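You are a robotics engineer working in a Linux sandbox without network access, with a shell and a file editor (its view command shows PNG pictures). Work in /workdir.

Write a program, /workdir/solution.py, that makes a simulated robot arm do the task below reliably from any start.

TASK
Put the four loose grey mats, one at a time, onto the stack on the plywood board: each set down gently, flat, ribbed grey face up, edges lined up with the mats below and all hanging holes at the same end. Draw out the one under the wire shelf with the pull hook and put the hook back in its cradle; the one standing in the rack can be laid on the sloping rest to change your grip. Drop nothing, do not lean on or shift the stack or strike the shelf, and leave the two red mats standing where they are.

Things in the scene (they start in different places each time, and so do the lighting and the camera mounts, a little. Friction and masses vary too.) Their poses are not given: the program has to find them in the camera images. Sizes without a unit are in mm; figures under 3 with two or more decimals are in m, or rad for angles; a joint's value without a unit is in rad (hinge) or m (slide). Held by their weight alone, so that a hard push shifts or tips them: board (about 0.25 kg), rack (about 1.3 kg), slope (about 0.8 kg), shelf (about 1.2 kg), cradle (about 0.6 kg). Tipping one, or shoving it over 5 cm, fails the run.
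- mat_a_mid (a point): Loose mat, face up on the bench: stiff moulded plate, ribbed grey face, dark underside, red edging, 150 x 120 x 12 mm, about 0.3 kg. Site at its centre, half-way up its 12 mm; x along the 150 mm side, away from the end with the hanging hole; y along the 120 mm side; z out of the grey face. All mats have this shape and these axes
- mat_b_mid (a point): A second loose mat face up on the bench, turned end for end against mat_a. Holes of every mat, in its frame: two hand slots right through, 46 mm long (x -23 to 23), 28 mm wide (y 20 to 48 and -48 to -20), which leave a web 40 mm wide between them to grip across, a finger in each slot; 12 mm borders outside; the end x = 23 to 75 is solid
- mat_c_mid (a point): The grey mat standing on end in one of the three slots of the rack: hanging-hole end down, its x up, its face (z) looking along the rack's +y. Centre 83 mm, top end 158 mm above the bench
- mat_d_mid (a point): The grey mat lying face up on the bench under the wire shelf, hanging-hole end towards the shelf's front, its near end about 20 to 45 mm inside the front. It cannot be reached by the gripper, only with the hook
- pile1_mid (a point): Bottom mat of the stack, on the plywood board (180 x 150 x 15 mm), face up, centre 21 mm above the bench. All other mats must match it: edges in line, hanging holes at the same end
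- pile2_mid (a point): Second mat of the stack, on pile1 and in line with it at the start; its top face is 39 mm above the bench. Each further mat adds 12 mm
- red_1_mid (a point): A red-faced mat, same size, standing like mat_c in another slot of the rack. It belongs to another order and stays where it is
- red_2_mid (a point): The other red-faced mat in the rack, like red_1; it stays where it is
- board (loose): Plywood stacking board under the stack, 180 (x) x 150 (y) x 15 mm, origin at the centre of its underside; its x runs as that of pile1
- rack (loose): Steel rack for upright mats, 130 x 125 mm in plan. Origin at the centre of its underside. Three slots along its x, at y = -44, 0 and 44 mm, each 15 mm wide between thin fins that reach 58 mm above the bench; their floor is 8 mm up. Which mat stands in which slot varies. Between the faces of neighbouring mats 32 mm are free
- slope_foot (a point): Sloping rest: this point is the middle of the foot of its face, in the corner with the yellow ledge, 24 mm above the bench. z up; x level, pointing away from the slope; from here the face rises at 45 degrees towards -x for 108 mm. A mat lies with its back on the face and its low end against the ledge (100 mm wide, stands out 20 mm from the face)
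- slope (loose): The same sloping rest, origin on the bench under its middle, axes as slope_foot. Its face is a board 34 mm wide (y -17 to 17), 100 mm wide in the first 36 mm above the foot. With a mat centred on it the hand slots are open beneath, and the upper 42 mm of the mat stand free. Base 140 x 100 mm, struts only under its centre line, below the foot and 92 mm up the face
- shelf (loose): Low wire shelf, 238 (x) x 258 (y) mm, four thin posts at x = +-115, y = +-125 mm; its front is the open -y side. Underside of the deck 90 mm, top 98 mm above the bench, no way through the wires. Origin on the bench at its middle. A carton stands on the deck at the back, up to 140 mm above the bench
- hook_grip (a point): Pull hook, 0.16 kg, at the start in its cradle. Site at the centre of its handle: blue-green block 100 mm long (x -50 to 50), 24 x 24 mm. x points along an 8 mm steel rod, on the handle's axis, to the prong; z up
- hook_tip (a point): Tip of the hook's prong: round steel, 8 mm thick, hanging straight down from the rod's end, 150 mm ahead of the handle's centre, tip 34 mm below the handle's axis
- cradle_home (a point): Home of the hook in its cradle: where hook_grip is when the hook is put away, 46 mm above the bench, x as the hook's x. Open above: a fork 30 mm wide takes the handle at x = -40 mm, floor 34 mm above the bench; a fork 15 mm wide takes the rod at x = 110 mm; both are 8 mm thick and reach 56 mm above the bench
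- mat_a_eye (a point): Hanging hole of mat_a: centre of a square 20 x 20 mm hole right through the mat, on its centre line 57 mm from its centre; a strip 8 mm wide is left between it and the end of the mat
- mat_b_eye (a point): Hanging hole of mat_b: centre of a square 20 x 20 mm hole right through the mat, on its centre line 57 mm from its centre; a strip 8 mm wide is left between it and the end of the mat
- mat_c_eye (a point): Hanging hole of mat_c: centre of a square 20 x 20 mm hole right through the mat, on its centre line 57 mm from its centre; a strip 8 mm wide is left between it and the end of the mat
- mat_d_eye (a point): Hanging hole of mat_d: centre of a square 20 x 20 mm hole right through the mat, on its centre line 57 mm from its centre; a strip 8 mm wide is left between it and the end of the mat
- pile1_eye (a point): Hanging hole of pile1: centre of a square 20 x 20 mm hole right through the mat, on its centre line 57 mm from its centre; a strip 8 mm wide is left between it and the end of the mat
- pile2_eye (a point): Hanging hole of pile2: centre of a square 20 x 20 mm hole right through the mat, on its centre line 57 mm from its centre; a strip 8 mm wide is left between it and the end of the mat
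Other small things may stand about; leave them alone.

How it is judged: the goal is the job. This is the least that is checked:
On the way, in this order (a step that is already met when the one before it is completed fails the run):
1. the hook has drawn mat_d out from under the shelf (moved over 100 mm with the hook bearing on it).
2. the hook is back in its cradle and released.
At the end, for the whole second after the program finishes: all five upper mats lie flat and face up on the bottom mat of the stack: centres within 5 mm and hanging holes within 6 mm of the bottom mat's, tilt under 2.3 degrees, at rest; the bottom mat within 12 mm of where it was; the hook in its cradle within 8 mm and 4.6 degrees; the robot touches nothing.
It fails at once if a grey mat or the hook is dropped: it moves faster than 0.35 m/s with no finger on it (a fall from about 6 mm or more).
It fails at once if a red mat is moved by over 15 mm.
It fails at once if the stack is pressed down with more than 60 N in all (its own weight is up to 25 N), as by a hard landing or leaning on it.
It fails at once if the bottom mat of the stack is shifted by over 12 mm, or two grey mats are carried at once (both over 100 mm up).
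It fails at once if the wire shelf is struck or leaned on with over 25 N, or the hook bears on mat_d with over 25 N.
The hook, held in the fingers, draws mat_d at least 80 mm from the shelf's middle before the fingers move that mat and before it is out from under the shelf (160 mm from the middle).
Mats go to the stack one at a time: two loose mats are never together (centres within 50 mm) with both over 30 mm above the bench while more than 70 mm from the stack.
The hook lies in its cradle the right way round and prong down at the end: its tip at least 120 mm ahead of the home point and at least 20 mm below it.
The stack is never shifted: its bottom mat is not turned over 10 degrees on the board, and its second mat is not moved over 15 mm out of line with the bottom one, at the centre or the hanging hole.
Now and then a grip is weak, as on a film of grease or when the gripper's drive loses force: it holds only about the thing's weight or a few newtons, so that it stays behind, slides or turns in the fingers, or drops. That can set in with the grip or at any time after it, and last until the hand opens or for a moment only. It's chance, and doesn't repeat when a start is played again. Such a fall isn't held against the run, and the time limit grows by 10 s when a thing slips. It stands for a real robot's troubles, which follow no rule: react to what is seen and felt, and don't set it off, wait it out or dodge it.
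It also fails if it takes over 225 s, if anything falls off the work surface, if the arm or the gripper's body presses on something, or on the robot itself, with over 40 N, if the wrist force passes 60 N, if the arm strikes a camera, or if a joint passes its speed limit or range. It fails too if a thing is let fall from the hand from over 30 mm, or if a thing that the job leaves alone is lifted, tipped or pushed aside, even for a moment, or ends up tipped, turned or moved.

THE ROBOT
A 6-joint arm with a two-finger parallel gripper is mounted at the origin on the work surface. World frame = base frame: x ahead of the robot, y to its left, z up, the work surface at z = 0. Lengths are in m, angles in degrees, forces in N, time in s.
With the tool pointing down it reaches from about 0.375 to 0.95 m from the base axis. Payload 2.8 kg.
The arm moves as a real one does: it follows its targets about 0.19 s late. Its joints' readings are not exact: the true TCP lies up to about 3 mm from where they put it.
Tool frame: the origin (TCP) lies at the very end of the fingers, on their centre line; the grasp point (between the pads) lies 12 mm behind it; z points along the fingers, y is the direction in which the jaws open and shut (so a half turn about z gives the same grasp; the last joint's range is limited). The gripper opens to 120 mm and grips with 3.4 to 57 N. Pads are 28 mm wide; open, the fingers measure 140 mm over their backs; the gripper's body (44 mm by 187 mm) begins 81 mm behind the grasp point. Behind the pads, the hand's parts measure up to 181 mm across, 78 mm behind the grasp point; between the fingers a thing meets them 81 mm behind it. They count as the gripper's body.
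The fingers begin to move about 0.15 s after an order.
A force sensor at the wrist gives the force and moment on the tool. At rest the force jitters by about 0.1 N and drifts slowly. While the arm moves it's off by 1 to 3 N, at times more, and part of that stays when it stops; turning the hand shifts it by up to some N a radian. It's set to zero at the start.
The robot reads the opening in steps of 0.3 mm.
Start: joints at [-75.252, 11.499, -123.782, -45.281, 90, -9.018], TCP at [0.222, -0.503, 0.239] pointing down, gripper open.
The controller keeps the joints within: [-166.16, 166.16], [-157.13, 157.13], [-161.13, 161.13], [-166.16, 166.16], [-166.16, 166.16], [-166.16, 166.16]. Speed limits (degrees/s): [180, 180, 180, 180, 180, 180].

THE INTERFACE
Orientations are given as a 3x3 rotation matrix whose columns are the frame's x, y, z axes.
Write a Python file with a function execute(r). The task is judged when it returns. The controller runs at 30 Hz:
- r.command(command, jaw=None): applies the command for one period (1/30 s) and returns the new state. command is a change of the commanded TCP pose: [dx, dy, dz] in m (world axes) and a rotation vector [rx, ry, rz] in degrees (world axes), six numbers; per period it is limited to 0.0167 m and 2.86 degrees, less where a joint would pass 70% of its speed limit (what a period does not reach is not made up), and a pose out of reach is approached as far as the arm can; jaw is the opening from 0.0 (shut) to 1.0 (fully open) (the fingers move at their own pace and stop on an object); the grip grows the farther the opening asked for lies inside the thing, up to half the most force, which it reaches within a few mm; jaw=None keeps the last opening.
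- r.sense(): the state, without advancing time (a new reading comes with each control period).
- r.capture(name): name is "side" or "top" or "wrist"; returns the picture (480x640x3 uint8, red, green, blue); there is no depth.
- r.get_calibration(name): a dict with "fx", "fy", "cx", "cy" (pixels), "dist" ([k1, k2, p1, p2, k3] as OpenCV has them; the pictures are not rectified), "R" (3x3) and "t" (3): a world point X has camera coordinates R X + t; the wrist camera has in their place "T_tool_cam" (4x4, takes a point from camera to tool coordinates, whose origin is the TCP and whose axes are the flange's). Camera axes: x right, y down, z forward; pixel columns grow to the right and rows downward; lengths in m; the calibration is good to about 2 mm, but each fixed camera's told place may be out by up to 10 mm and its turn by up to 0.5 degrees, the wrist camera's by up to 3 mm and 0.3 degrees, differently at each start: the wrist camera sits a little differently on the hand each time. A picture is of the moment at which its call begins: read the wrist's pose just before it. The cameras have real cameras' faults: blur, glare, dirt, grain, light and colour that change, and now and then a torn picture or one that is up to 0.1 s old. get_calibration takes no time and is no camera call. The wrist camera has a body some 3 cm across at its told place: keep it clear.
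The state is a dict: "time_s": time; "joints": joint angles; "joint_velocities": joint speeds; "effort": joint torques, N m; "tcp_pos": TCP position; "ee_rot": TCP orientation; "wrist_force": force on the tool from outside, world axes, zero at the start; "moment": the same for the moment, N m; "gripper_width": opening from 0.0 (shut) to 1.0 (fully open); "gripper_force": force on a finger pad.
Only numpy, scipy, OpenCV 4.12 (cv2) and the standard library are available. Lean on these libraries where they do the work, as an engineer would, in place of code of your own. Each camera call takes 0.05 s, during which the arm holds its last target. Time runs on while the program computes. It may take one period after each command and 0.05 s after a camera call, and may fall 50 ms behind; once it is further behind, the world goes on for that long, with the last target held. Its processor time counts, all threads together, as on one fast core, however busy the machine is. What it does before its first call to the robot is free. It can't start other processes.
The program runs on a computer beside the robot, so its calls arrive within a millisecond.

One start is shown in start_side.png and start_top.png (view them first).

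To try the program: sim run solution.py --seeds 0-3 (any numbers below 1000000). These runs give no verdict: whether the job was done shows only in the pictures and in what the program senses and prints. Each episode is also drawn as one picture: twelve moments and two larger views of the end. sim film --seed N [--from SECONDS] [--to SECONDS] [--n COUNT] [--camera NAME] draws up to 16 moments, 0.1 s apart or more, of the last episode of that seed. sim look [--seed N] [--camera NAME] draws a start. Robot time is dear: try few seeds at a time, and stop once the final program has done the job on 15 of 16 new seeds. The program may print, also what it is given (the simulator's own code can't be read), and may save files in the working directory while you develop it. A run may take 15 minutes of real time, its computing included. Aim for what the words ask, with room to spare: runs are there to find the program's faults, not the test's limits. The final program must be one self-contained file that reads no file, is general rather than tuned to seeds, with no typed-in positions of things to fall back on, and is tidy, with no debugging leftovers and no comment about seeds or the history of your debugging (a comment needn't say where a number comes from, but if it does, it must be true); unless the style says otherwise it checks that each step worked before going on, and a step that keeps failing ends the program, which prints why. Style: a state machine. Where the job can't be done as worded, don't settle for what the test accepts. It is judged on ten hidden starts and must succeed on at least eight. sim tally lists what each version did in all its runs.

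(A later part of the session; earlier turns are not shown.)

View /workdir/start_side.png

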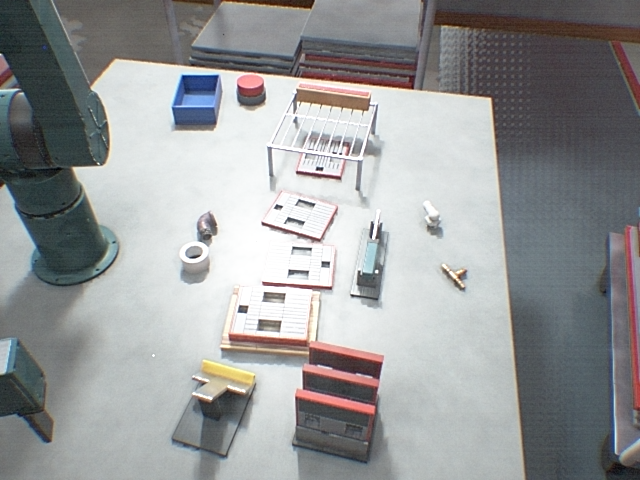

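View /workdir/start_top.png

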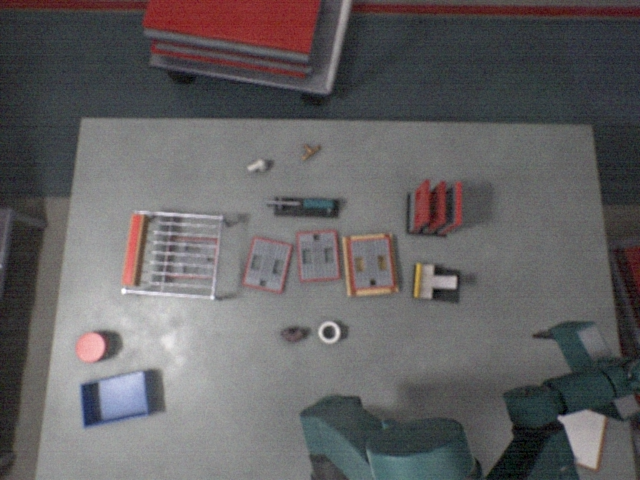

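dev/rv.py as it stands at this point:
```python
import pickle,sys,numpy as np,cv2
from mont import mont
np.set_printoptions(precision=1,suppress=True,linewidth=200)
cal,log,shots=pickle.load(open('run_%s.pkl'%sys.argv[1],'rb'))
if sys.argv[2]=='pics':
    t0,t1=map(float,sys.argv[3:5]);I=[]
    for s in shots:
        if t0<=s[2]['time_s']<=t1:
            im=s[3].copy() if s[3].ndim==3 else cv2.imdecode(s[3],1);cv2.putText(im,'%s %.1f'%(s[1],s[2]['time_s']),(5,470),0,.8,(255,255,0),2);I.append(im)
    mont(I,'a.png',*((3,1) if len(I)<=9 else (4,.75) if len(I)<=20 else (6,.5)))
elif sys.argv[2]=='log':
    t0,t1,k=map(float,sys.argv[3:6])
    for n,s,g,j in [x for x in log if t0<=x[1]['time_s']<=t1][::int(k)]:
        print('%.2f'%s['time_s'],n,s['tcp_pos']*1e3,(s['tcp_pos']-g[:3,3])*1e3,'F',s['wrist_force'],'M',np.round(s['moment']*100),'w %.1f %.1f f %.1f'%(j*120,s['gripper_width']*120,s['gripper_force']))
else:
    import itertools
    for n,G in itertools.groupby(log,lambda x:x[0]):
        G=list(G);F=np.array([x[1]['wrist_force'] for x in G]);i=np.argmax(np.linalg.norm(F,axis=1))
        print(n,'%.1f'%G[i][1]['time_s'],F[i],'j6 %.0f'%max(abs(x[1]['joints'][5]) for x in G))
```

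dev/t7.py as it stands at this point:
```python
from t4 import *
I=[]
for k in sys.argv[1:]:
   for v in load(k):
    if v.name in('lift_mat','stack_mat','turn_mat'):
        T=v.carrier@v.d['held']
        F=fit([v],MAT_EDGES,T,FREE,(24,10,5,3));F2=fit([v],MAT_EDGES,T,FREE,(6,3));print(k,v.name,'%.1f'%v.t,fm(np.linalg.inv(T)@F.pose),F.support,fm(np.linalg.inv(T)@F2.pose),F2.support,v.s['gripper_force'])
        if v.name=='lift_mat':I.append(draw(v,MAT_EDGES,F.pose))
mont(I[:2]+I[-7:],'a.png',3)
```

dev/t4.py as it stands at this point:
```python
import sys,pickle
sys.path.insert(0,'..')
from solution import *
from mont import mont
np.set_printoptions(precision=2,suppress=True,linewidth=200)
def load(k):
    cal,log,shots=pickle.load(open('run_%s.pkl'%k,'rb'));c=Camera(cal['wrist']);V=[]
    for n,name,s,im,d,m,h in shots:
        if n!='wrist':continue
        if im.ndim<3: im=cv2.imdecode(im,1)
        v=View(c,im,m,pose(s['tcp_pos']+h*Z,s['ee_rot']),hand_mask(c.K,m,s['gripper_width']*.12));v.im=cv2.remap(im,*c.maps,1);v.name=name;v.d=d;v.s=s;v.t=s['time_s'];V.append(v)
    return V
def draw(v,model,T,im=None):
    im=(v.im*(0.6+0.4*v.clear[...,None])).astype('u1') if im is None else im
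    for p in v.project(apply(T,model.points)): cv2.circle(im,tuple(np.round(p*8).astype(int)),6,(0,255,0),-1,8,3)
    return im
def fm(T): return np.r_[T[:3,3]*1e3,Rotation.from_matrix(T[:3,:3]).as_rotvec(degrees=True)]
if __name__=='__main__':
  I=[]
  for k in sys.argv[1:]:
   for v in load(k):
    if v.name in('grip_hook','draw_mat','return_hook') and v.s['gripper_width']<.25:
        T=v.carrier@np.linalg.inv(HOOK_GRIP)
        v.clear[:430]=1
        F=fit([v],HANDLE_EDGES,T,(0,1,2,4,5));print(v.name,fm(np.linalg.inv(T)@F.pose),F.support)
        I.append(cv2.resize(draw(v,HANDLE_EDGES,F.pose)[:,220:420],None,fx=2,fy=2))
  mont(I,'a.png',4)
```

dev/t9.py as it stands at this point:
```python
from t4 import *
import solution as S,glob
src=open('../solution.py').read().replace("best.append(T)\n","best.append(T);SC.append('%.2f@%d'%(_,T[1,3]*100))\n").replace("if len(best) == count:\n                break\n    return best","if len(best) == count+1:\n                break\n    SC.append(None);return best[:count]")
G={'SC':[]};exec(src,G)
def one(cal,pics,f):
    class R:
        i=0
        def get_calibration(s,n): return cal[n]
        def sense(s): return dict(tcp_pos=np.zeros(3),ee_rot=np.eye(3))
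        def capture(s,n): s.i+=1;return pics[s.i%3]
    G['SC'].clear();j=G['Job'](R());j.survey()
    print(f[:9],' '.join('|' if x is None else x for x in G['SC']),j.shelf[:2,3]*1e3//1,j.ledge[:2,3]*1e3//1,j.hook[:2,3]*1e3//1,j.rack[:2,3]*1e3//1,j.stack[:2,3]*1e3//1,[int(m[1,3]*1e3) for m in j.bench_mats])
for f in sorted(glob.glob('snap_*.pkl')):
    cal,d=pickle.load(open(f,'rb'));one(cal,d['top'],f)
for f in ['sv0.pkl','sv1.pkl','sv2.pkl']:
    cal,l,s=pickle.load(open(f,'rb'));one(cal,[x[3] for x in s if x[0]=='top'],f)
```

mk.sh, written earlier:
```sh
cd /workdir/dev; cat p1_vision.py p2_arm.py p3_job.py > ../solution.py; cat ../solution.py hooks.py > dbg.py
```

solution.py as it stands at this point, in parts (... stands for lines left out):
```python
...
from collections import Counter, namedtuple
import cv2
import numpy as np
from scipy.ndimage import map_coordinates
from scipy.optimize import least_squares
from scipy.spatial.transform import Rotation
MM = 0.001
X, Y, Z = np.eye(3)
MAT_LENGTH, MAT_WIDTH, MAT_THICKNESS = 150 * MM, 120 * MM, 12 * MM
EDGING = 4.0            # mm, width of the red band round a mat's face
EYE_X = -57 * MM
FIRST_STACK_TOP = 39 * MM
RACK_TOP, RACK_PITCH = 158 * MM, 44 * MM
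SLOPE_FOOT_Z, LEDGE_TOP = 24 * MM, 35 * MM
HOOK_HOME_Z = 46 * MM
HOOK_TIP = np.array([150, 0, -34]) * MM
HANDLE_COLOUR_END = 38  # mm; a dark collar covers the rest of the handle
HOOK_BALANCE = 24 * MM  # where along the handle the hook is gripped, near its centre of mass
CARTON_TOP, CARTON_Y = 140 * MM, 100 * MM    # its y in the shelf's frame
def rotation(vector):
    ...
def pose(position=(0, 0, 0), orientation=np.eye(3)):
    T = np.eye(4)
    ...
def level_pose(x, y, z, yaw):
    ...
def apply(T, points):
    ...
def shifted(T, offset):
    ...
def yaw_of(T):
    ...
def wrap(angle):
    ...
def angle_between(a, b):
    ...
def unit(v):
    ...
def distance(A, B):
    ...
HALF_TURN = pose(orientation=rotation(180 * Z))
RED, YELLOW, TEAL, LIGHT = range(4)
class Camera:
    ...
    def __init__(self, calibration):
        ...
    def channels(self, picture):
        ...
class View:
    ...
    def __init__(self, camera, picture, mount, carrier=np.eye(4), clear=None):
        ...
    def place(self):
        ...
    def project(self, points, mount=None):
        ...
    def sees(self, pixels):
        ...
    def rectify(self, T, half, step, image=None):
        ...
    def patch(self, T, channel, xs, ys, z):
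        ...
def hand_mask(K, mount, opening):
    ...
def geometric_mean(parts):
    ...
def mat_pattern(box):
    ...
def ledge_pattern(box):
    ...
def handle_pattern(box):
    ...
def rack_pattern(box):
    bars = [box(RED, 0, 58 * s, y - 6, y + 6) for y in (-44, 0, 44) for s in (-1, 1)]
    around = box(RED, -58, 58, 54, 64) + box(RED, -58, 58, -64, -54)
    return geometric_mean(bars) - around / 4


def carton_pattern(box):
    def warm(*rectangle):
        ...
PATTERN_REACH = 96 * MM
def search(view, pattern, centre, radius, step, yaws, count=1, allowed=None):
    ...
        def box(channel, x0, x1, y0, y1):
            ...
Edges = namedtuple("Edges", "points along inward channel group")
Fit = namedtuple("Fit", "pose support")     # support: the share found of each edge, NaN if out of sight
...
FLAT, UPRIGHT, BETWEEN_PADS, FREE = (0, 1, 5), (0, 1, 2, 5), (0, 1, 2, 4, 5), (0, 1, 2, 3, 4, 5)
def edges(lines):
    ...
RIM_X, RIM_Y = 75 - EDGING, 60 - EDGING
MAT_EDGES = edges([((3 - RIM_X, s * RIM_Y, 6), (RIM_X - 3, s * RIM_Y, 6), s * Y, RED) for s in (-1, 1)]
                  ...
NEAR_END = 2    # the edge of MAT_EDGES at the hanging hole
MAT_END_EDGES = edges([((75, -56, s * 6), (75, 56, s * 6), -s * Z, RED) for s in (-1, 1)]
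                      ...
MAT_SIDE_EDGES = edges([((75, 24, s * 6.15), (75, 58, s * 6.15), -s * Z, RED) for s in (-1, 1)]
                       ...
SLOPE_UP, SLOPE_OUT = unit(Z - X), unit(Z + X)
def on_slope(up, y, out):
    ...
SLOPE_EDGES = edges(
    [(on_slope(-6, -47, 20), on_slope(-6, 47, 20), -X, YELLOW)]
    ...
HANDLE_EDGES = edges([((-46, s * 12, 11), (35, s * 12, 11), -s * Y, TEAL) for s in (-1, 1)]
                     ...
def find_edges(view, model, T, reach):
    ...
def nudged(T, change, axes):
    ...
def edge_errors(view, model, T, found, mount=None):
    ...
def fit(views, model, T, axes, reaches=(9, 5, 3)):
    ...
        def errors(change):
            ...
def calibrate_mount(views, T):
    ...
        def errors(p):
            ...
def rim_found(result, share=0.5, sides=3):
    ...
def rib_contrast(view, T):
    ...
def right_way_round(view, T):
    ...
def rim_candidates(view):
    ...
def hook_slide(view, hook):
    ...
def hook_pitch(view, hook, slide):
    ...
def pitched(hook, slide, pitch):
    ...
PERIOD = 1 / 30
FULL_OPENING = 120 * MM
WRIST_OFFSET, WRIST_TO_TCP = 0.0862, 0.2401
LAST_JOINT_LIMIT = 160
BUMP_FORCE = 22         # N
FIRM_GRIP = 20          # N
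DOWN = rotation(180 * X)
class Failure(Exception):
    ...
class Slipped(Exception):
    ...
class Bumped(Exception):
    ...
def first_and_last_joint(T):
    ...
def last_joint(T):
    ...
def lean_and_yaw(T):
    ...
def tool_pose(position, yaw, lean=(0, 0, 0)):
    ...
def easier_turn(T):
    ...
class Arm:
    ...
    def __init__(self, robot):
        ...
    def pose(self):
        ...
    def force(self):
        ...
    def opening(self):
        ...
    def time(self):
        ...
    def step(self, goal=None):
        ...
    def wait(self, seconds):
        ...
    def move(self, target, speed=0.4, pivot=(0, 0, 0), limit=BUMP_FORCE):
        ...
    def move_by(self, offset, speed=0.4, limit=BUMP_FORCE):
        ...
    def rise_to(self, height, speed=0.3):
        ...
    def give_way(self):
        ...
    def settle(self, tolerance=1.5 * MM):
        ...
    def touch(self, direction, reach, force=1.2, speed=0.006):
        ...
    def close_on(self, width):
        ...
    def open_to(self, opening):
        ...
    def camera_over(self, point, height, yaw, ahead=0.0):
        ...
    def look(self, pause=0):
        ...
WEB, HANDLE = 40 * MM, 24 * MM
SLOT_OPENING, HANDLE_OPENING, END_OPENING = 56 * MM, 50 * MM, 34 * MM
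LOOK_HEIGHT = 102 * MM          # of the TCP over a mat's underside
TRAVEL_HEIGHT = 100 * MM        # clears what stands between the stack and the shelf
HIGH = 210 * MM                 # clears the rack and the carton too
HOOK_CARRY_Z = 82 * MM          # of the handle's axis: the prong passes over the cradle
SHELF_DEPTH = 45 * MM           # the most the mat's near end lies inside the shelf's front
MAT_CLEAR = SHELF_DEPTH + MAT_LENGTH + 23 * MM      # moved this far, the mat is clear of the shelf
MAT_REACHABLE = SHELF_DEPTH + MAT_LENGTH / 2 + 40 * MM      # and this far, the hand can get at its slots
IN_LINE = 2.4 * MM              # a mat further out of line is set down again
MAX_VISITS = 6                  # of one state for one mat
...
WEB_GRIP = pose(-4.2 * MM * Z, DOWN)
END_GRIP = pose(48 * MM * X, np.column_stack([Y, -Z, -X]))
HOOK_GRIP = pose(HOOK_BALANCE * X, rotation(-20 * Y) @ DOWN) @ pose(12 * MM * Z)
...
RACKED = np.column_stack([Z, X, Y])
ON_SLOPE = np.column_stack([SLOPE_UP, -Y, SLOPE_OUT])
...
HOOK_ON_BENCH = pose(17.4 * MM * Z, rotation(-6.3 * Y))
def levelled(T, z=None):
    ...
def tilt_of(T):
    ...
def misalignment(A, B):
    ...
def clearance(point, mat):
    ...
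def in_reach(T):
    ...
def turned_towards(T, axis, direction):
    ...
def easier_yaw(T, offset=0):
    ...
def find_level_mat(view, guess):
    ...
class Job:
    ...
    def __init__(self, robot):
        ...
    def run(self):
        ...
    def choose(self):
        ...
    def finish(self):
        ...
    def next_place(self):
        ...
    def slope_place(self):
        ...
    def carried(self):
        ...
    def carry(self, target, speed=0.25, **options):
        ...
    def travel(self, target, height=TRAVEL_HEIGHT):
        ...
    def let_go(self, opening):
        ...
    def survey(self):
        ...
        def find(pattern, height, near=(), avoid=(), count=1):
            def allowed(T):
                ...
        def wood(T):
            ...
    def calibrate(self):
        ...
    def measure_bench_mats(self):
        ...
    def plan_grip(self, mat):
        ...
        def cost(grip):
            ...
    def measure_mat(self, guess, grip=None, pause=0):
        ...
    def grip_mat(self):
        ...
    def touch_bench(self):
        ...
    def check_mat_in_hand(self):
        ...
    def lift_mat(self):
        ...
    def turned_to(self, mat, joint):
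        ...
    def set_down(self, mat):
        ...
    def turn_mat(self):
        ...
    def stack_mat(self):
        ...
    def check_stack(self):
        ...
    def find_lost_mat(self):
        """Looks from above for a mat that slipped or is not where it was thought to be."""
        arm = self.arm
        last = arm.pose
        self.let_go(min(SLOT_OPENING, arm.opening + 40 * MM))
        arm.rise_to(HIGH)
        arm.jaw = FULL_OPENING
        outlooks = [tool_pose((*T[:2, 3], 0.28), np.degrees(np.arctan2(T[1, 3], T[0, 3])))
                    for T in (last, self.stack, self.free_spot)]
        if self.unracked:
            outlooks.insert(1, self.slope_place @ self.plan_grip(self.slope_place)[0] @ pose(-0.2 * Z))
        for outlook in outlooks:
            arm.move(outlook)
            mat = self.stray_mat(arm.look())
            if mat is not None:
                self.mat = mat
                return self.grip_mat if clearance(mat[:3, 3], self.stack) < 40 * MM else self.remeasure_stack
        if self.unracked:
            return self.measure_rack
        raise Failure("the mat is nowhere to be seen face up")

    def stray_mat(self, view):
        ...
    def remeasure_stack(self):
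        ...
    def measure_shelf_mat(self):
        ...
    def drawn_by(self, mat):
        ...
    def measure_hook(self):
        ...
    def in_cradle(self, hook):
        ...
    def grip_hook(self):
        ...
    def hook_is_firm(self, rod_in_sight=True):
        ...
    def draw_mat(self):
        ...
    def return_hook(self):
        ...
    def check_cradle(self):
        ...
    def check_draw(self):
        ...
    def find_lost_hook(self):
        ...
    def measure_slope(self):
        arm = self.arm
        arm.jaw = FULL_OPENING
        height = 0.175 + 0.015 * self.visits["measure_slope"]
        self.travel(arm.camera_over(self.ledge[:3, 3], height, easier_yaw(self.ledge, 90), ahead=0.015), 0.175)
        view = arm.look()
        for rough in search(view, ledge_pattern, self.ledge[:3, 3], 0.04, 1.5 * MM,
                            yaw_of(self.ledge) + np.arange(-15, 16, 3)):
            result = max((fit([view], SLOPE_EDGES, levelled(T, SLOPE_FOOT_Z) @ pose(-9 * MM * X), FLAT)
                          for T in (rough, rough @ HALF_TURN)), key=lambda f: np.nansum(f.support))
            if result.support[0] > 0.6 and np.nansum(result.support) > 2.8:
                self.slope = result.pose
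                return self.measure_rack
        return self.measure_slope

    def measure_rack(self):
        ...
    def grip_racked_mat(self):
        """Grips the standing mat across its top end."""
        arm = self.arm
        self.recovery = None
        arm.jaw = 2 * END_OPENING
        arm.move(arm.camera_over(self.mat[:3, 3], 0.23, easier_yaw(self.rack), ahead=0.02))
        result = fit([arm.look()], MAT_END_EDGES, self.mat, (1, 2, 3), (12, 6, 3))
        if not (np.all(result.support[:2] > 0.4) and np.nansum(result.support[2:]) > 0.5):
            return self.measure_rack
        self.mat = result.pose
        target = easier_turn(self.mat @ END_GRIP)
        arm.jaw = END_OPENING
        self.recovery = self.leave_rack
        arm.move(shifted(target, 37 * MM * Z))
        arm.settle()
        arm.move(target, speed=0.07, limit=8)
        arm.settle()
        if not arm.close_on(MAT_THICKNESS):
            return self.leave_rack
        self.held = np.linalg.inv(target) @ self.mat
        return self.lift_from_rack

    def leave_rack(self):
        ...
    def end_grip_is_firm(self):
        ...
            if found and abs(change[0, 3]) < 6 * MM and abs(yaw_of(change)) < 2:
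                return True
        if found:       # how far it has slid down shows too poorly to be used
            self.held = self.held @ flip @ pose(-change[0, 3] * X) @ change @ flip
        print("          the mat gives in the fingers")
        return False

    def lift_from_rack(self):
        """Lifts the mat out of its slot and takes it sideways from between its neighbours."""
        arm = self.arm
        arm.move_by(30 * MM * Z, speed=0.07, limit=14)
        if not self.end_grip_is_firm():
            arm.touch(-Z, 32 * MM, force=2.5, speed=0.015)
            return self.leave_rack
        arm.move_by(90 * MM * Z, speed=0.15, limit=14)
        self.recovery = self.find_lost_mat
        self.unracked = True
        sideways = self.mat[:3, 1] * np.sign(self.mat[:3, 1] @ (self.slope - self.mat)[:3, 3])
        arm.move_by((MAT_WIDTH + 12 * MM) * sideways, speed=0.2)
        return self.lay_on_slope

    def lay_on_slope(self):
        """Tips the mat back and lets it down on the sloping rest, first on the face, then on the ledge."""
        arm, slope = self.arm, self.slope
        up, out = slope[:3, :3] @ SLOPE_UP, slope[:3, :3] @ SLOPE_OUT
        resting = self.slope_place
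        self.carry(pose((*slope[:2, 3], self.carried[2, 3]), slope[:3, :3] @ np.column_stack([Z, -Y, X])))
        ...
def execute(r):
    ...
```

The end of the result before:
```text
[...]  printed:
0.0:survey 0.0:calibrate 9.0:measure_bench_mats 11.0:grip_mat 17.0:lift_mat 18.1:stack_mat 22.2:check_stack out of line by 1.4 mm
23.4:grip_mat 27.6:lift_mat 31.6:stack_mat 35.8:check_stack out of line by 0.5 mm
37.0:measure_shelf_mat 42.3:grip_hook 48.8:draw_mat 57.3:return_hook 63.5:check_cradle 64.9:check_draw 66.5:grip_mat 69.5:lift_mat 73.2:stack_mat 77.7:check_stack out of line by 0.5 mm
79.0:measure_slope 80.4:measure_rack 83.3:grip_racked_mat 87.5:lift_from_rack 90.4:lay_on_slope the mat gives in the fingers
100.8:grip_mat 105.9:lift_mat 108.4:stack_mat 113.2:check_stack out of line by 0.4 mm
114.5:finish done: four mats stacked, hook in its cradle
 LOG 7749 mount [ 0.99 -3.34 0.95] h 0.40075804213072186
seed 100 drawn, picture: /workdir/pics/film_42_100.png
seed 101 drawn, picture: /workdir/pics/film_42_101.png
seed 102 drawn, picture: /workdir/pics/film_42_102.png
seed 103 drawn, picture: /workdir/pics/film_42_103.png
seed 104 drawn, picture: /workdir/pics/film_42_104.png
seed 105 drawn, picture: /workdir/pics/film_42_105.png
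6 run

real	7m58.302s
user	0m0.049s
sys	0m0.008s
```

```bash
cd /workdir/dev; python3 rv.py 5290 log 16.3 17.3 3;python3 rv.py 5290 log 21 22.6 3;  python3 t7.py 5290 | head -3 | cut -c1-90;  cat > t11.py <<'E'
from t4 import *
I=[]
for v in load('5892'):
    if v.name=='measure_rack':
        im=v.im.copy();r=v.d['rack']
        if abs(v.carrier[2,2])<.95:
          rack=turned_towards(r,1,Y)
          for slot in (-1,0,1):
            T=rack@pose((0,slot*.044,-.075),RACKED);print(np.median(v.patch(T,RED,range(48,62,2),range(-42,43,3),6)),end=' ');im=draw(v,MAT_END_EDGES,T,im)
          print(fm(r))
        I.append(im)
for v in load('7749'):
    if v.name in('lay_on_slope','lift_from_rack'):
        T=v.carrier@v.d['held']
        if T[:3,1]@v.carrier[:3,0]<0: T=T@pose(orientation=rotation(180*X))
        F=fit([v],MAT_SIDE_EDGES,T,(0,1,2,5),(20,8,3));print('   side',fm(np.linalg.inv(T)@F.pose),F.support,v.s['gripper_force'])
        I.append(cv2.resize(draw(v,MAT_SIDE_EDGES,F.pose)[100:340,160:480],None,fx=2,fy=2))
mont(I,'a.png',4,.75)
E
python3 t11.py; python3 rv.py 7749 log 93 100 10
```

View /workdir/dev/a.png

```text
16.32 grip_mat [477.9 211.    1.5] [-0.3  0.  -0.3] F [-0.5 -0.2  2.5] M [-8. 16.  1.] w 26.1 39.7 f 28.5
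16.43 grip_mat [478.1 211.1   1.5] [-0.1  0.1 -0.3] F [-0.3 -0.2  2.7] M [-9. 20. -0.] w 26.1 39.7 f 28.5
16.52 grip_mat [478.2 211.1   1.5] [-0.   0.1 -0.3] F [ 0.1 -0.   1.9] M [-4.  7.  2.] w 26.1 40.0 f 15.2
16.62 grip_mat [478.2 211.1   1.4] [-0.   0.1 -0.4] F [0.2 0.1 2. ] M [-4.  5.  1.] w 26.1 40.0 f 13.4
16.73 grip_mat [478.2 211.1   1.4] [ 0.   0.1 -0.4] F [ 0.2 -0.1  2.1] M [-4.  5.  2.] w 26.1 40.0 f 13.4
16.82 grip_mat [478.2 211.1   1.4] [ 0.   0.1 -0.4] F [ 0.3 -0.1  2. ] M [-4.  5.  2.] w 26.1 40.0 f 13.4
16.93 grip_mat [478.2 211.1   1.4] [ 0.   0.1 -0.4] F [0.2 0.1 2. ] M [-4.  5.  2.] w 26.1 40.0 f 13.4
17.02 grip_mat [478.2 211.1   1.4] [-0.   0.1 -0.4] F [ 0.2 -0.1  2.1] M [-4.  5.  2.] w 32.1 40.0 f 13.4
17.12 grip_mat [478.2 211.1   1.4] [ 0.   0.1 -0.4] F [0.1 0.  2.1] M [-4.  5.  2.] w 41.1 39.7 f 28.5
17.23 grip_mat [478.2 211.1   1.4] [-0.   0.1 -0.4] F [ 0.1 -0.1  1.9] M [-5.  6.  2.] w 50.1 39.7 f 28.5
21.01 grip_mat [478.4 210.8   1.6] [ 0.2 -0.1 -0.2] F [0.3 0.2 0.7] M [-0. -1.  0.] w 40.1 50.7 f 0.0
21.11 grip_mat [478.3 210.8   1.6] [ 0.2 -0.2 -0.2] F [ 0.3 -0.1  0.6] M [-1. -0.  0.] w 34.1 44.9 f 0.0
21.21 grip_mat [478.3 210.9   1.5] [ 0.1  0.  -0.3] F [ 0.4 -0.1  0.5] M [ 9. -1.  0.] w 28.1 39.7 f 28.5
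21.31 grip_mat [478.3 210.9   1.5] [ 0.2 -0.  -0.3] F [0.4 0.2 1. ] M [ 8.  0. -1.] w 26.1 39.7 f 28.5
21.41 grip_mat [478.3 210.9   1.5] [ 0.2  0.  -0.3] F [0.  0.2 1.1] M [ 8.  2. -0.] w 26.1 39.7 f 28.5
21.51 grip_mat [478.3 210.9   1.5] [ 0.2 -0.  -0.3] F [0.1 0.4 1. ] M [7. 3. 4.] w 26.1 39.7 f 28.5
21.61 lift_mat [478.3 210.9   1.5] [ 0.2 -0.  -0.3] F [-0.1  0.3  1.4] M [5. 6. 2.] w 26.1 39.7 f 21.7
21.71 lift_mat [478.3 210.9   1.5] [ 0.1 -0.  -2.3] F [0.1 0.3 1.4] M [6. 5. 3.] w 26.1 39.7 f 21.6
21.81 lift_mat [478.2 210.9   1.5] [ 0.1 -0.1 -7.8] F [ 0.7  0.6 -1.2] M [ 8. -9.  1.] w 26.1 39.7 f 21.6
21.91 lift_mat [479.2 211.1   5.1] [ 1.1  0.1 -9.7] F [-0.1  0.5 -2.6] M [2. 3. 0.] w 26.1 39.7 f 28.5
22.01 lift_mat [481.  211.4  11.7] [ 2.9  0.5 -5.1] F [ 0.5  0.  -0.9] M [-1. -7.  1.] w 26.1 39.7 f 28.5
22.11 lift_mat [480.1 211.2  15.1] [ 2.   0.3 -1.7] F [ 0.4 -0.1 -1.5] M [-2.  1. -0.] w 26.1 39.7 f 28.5
22.26 lift_mat [479.  210.9  16.1] [ 0.8 -0.  -0.7] F [ 0.3 -0.5 -2.6] M [-1. -0. -0.] w 26.1 39.7 f 28.5
22.36 lift_mat [478.6 210.8  16.2] [ 0.4 -0.1 -0.6] F [ 0.5 -0.2 -2.4] M [-1. -0. -0.] w 26.1 39.7 f 28.5
22.46 lift_mat [478.5 210.8  16.2] [ 0.3 -0.1  0.6] F [ 0.4  0.2 -2.4] M [0. 0. 0.] w 26.1 39.7 f 28.5
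22.56 lift_mat [478.5 210.8  16.3] [ 0.4 -0.1  1.8] F [ 0.5 -0.1 -2.7] M [-1. -2.  0.] w 26.1 39.7 f 28.5
5290 lift_mat 22.2 [-0.98  1.3  -2.42 -5.7  -0.51  0.17] [ 1.  1. nan  1.] [-0.99  1.26 -2
5290 lift_mat 29.1 [ 0.06  1.6   1.04 -6.94 -0.29  0.32] [ 1.  1. nan  1.] [ 0.06  1.52  0
5290 stack_mat 31.6 [ 0.08  1.37  0.84 -5.51 -0.06  0.13] [ 1.  1. nan  1.] [ 0.08  1.36  
0.253448 0.10782267 0.18467583 [ 636.61 -267.25  158.      0.      0.      3.  ]
0.44081834 0.62850046 0.48693904 [ 636.61 -267.25  158.      0.      0.      3.  ]
0.28760254 0.11013311 0.20330662 [ 636.61 -267.25  158.      0.      0.      3.  ]
0.46015024 0.63786435 0.48993707 [ 636.61 -267.25  158.      0.      0.      3.  ]
0.28256086 0.10650138 0.20975932 [ 636.61 -267.25  158.      0.      0.      3.  ]
   side [ 1.88  0.05  0.31  0.    0.   -0.27] [1. 1. 1. 1. 1.] 28.478955030441284
   side [-9.04 -0.77 -0.01 -0.   -0.   -0.32] [1. 0. 1. 1. 1.] 28.480753898620605
   side [-9.88 -0.86 -0.06  0.   -0.   -0.34] [1. 0. 1. 1. 1.] 28.4812393784523
93.02 lay_on_slope [ 432.6 -345.6  140.8] [0.2 4.  3.9] F [-0.5 -1.6 -2.6] M [-112.    3.   -4.] w 0.0 11.8 f 28.5
93.35 lay_on_slope [ 432.7 -350.5  135.5] [ 0.2  0.3 -0.2] F [-0.3 -0.8 -2.6] M [-114.    2.   -4.] w 0.0 11.8 f 28.5
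93.68 lay_on_slope [ 432.7 -351.   134.9] [0.2 0.9 0.2] F [-0.3 -0.7 -2.5] M [-113.    2.   -3.] w 0.0 11.8 f 28.5
94.02 lay_on_slope [ 432.2 -352.4  133.4] [-0.2  0.9  0.1] F [ 0.1 -1.  -2.6] M [-114.    3.   -4.] w 0.0 11.8 f 28.5
94.35 lay_on_slope [ 432.3 -353.1  132.1] [-0.1  1.5  0.3] F [-0.2  0.4 -0.8] M [-53.   3.   1.] w 0.0 11.8 f 28.5
94.68 lay_on_slope [ 432.3 -353.2  131.9] [-0.2  0.  -0.8] F [ 0.1  0.6 -0.8] M [-45.  -8. -11.] w 0.0 11.8 f 28.5
95.02 lay_on_slope [ 432.9 -354.7  131.8] [ 0.4 -2.9  0.5] F [-0.5  0.6 -0.2] M [-34.   8.   1.] w 0.0 11.8 f 28.5
95.35 lay_on_slope [ 431.5 -352.4  129.4] [-1.1 -2.  -0.4] F [ 0.6 -0.1 -1.2] M [-61.  -5.  -4.] w 0.0 11.8 f 28.5
95.68 lay_on_slope [ 431.4 -350.5  127.9] [-1.1 -1.5 -0.6] F [-0.2 -0.3 -2.2] M [-105.    2.   -3.] w 0.0 11.8 f 28.5
96.02 lay_on_slope [ 432.3 -348.3  126.8] [-0.3 -0.7 -0.3] F [-0.2 -0.9 -2.6] M [-113.    2.   -4.] w 0.0 11.8 f 28.5
96.35 lay_on_slope [ 432.6 -346.9  126. ] [-0.  -0.7  0.4] F [-0.4 -1.1 -3.2] M [-114.    3.   -3.] w 0.0 11.8 f 28.5
96.68 lay_on_slope [ 432.8 -345.6  124.9] [ 0.1 -0.8  0.7] F [-0.3 -1.  -2.2] M [-113.    2.   -4.] w 0.0 11.8 f 28.5
97.02 lay_on_slope [ 432.9 -344.3  123.8] [ 0.2 -0.9  0.9] F [-0.4 -1.  -2.6] M [-114.    2.   -4.] w 0.0 11.8 f 28.5
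97.35 lay_on_slope [ 432.9 -342.9  122.6] [ 0.2 -0.9  1.2] F [-0.4 -0.8 -2.3] M [-113.    1.   -4.] w 0.0 11.8 f 28.5
97.68 lay_on_slope [ 433.  -341.6  121.5] [ 0.3 -1.   1.4] F [-0.4 -1.  -2.5] M [-113.    2.   -4.] w 0.0 11.8 f 28.5
98.02 lay_on_slope [ 432.7 -339.9  118.9] [-0.1 -0.7  0.3] F [-0.4 -0.8 -2.4] M [-113.    2.   -4.] w 0.0 11.8 f 28.5
98.35 lay_on_slope [ 432.8 -338.4  117.4] [-0.1 -0.6  0.2] F [-0.5 -1.1 -2.6] M [-115.    4.   -1.] w 0.0 11.8 f 28.5
98.68 lay_on_slope [ 432.8 -337.   116. ] [-0.1 -0.7  0.2] F [-0.4 -1.3 -2.8] M [-115.    5.   -2.] w 0.0 11.8 f 28.5
99.02 lay_on_slope [ 433.2 -336.4  115.1] [ 0.3 -1.4  0.7] F [-0.2 -2.2 -0.9] M [-104.    1.   -3.] w 0.0 11.8 f 28.5
99.35 lay_on_slope [ 433.3 -335.6  114.5] [ 0.4  0.2 -0.6] F [-0.6 -2.7  1.2] M [-69.   4.   7.] w 12.0 11.8 f 28.5
99.68 lay_on_slope [ 433.4 -335.3  114.5] [ 0.4  0.5 -0.6] F [-0.1 -1.3  0.6] M [-59.   1.  -3.] w 34.0 25.6 f 0.0
```

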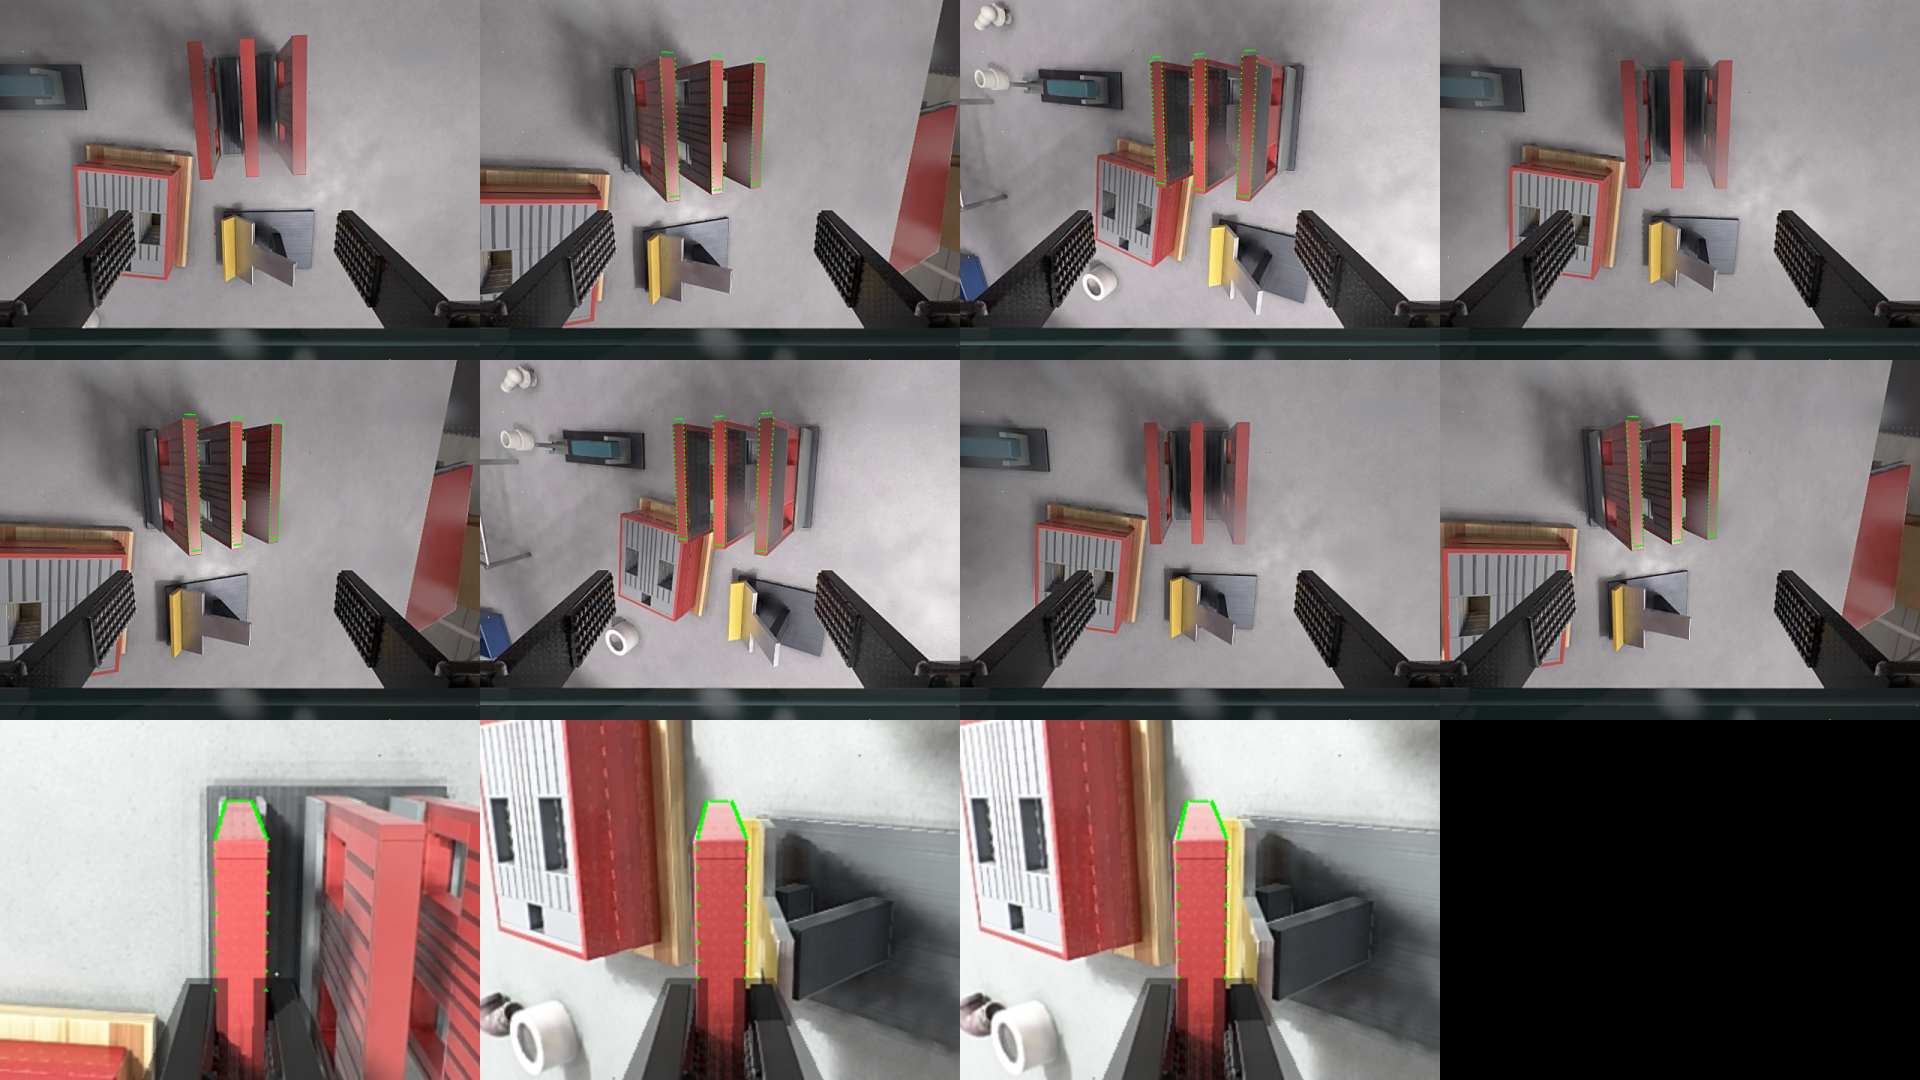

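```bash
cd /workdir/dev; python3 - <<'E'
s=open('p1_vision.py').read()
s=s.replace("return geometric_mean(bars) - around / 4","return geometric_mean(bars) - around / 4 - box(YELLOW, -58, 58, -50, 50)")
open('p1_vision.py','w').write(s)
E
sh mk.sh; python3 t9.py | cut -d'|' -f2 | tr '\n' ';'; cat ../solution.py > rk.py; cat >> rk.py <<'E'

def execute(r):
    import pickle
    j=Job(r);j.survey();arm=j.arm;yaw=easier_yaw(j.rack)
    j.travel(arm.camera_over(j.rack[:3,3],.265,yaw,ahead=.025),HIGH);arm.wait(.5)
    rough=search(arm.look(), rack_pattern, j.rack[:3, 3], 0.09, 2 * MM, range(0, 180, 3))[0]
    rack=turned_towards(rough,1,Y);yaw=easier_yaw(rack);out=[]
    for a in (27,38,47):
        swing = rack @ pose(orientation=rotation(-a * X)) @ np.linalg.inv(rack)
        arm.move(swing @ arm.camera_over(rack[:3, 3], .255, yaw, ahead=0.025));v=arm.look()
        mats = [rack @ pose((0, slot * RACK_PITCH, -MAT_LENGTH / 2), RACKED) for slot in (-1, 0, 1)]
        print(a,*[np.round([np.percentile(v.patch(T,RED,xs,range(-48,49,2),6),q) for T in mats],2) for xs,q in ((range(48,62,2),50),(range(56,65,2),50),(range(56,65,2),75))],np.round(arm.pose[:3,3],3))
E
cd ..; sim run dev/rk.py --seeds 104,6,16,4 | grep -v peaks
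```

```text
 0.35@-27 0.04@56 ; 0.35@-25 0.08@56 ; 0.41@-27 0.07@56 ; 0.21@-24 0.03@-9 ; 0.55@-26 0.05@57 ; 0.42@-26 0.06@56 ; 0.16@-25 0.07@56 ; 0.24@-26 0.05@57 ; 0.39@-26 0.06@57 ; 0.44@-27 0.05@56 ; 0.35@-27 0.04@41 ; 0.42@-26 0.08@58 ; 0.49@-27 0.07@55 ; 0.39@-28 0.06@56 ; 0.39@-24 0.04@16 ; 0.26@-26 0.05@37 ; 0.38@-27 0.08@56 ; 0.37@-26 0.05@55 ; 0.27@-26 0.06@16 ; 0.36@-24 0.04@55 ; 0.38@-27 0.05@14 ; 0.42@-25 0.08@56 ; 0.49@-26 0.05@-23 ;seed 104: ran (9.38 s, 1.0 s of it while the program computed)
  printed:
    27 [0.26 0.09 0.19] [0.26 0.1  0.19] [0.41 0.12 0.22] [ 0.582 -0.225  0.244]
    38 [0.33 0.09 0.33] [0.33 0.09 0.32] [0.5  0.11 0.35] [ 0.581 -0.209  0.234]
    47 [0.41 0.06 0.39] [0.36 0.06 0.39] [0.54 0.07 0.42] [ 0.581 -0.198  0.223]
seed 6: ran (9.44 s, 0.99 s of it while the program computed)
  printed:
    27 [0.45 0.04 0.18] [0.46 0.04 0.18] [0.51 0.08 0.2 ] [ 0.583 -0.218  0.243]
    38 [0.42 0.03 0.26] [0.45 0.02 0.27] [0.51 0.04 0.35] [ 0.584 -0.202  0.234]
    47 [0.41 0.02 0.32] [0.4  0.02 0.32] [0.47 0.03 0.42] [ 0.584 -0.191  0.223]
seed 16: ran (9.17 s, 0.95 s of it while the program computed)
  printed:
    27 [0.18 0.11 0.15] [0.18 0.13 0.16] [0.21 0.14 0.18] [ 0.576 -0.209  0.243]
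    38 [0.23 0.1  0.25] [0.23 0.1  0.26] [0.27 0.12 0.29] [ 0.576 -0.193  0.234]
    47 [0.21 0.05 0.25] [0.2  0.05 0.26] [0.24 0.06 0.34] [ 0.576 -0.182  0.223]
seed 4: ran (9.32 s, 0.94 s of it while the program computed)
  printed:
    27 [0.05 0.5  0.25] [0.04 0.58 0.26] [0.05 0.64 0.28] [ 0.582 -0.219  0.244]
    38 [0.03 0.51 0.38] [0.02 0.49 0.38] [0.03 0.64 0.42] [ 0.581 -0.203  0.234]
    47 [0.02 0.51 0.44] [0.01 0.56 0.45] [0.01 0.65 0.49] [ 0.58  -0.192  0.223]
seed 4 drawn, picture: /workdir/pics/film_46_4.png
seed 6 drawn, picture: /workdir/pics/film_46_6.png
seed 16 drawn, picture: /workdir/pics/film_46_16.png
seed 104 drawn, picture: /workdir/pics/film_46_104.png
4 run
```

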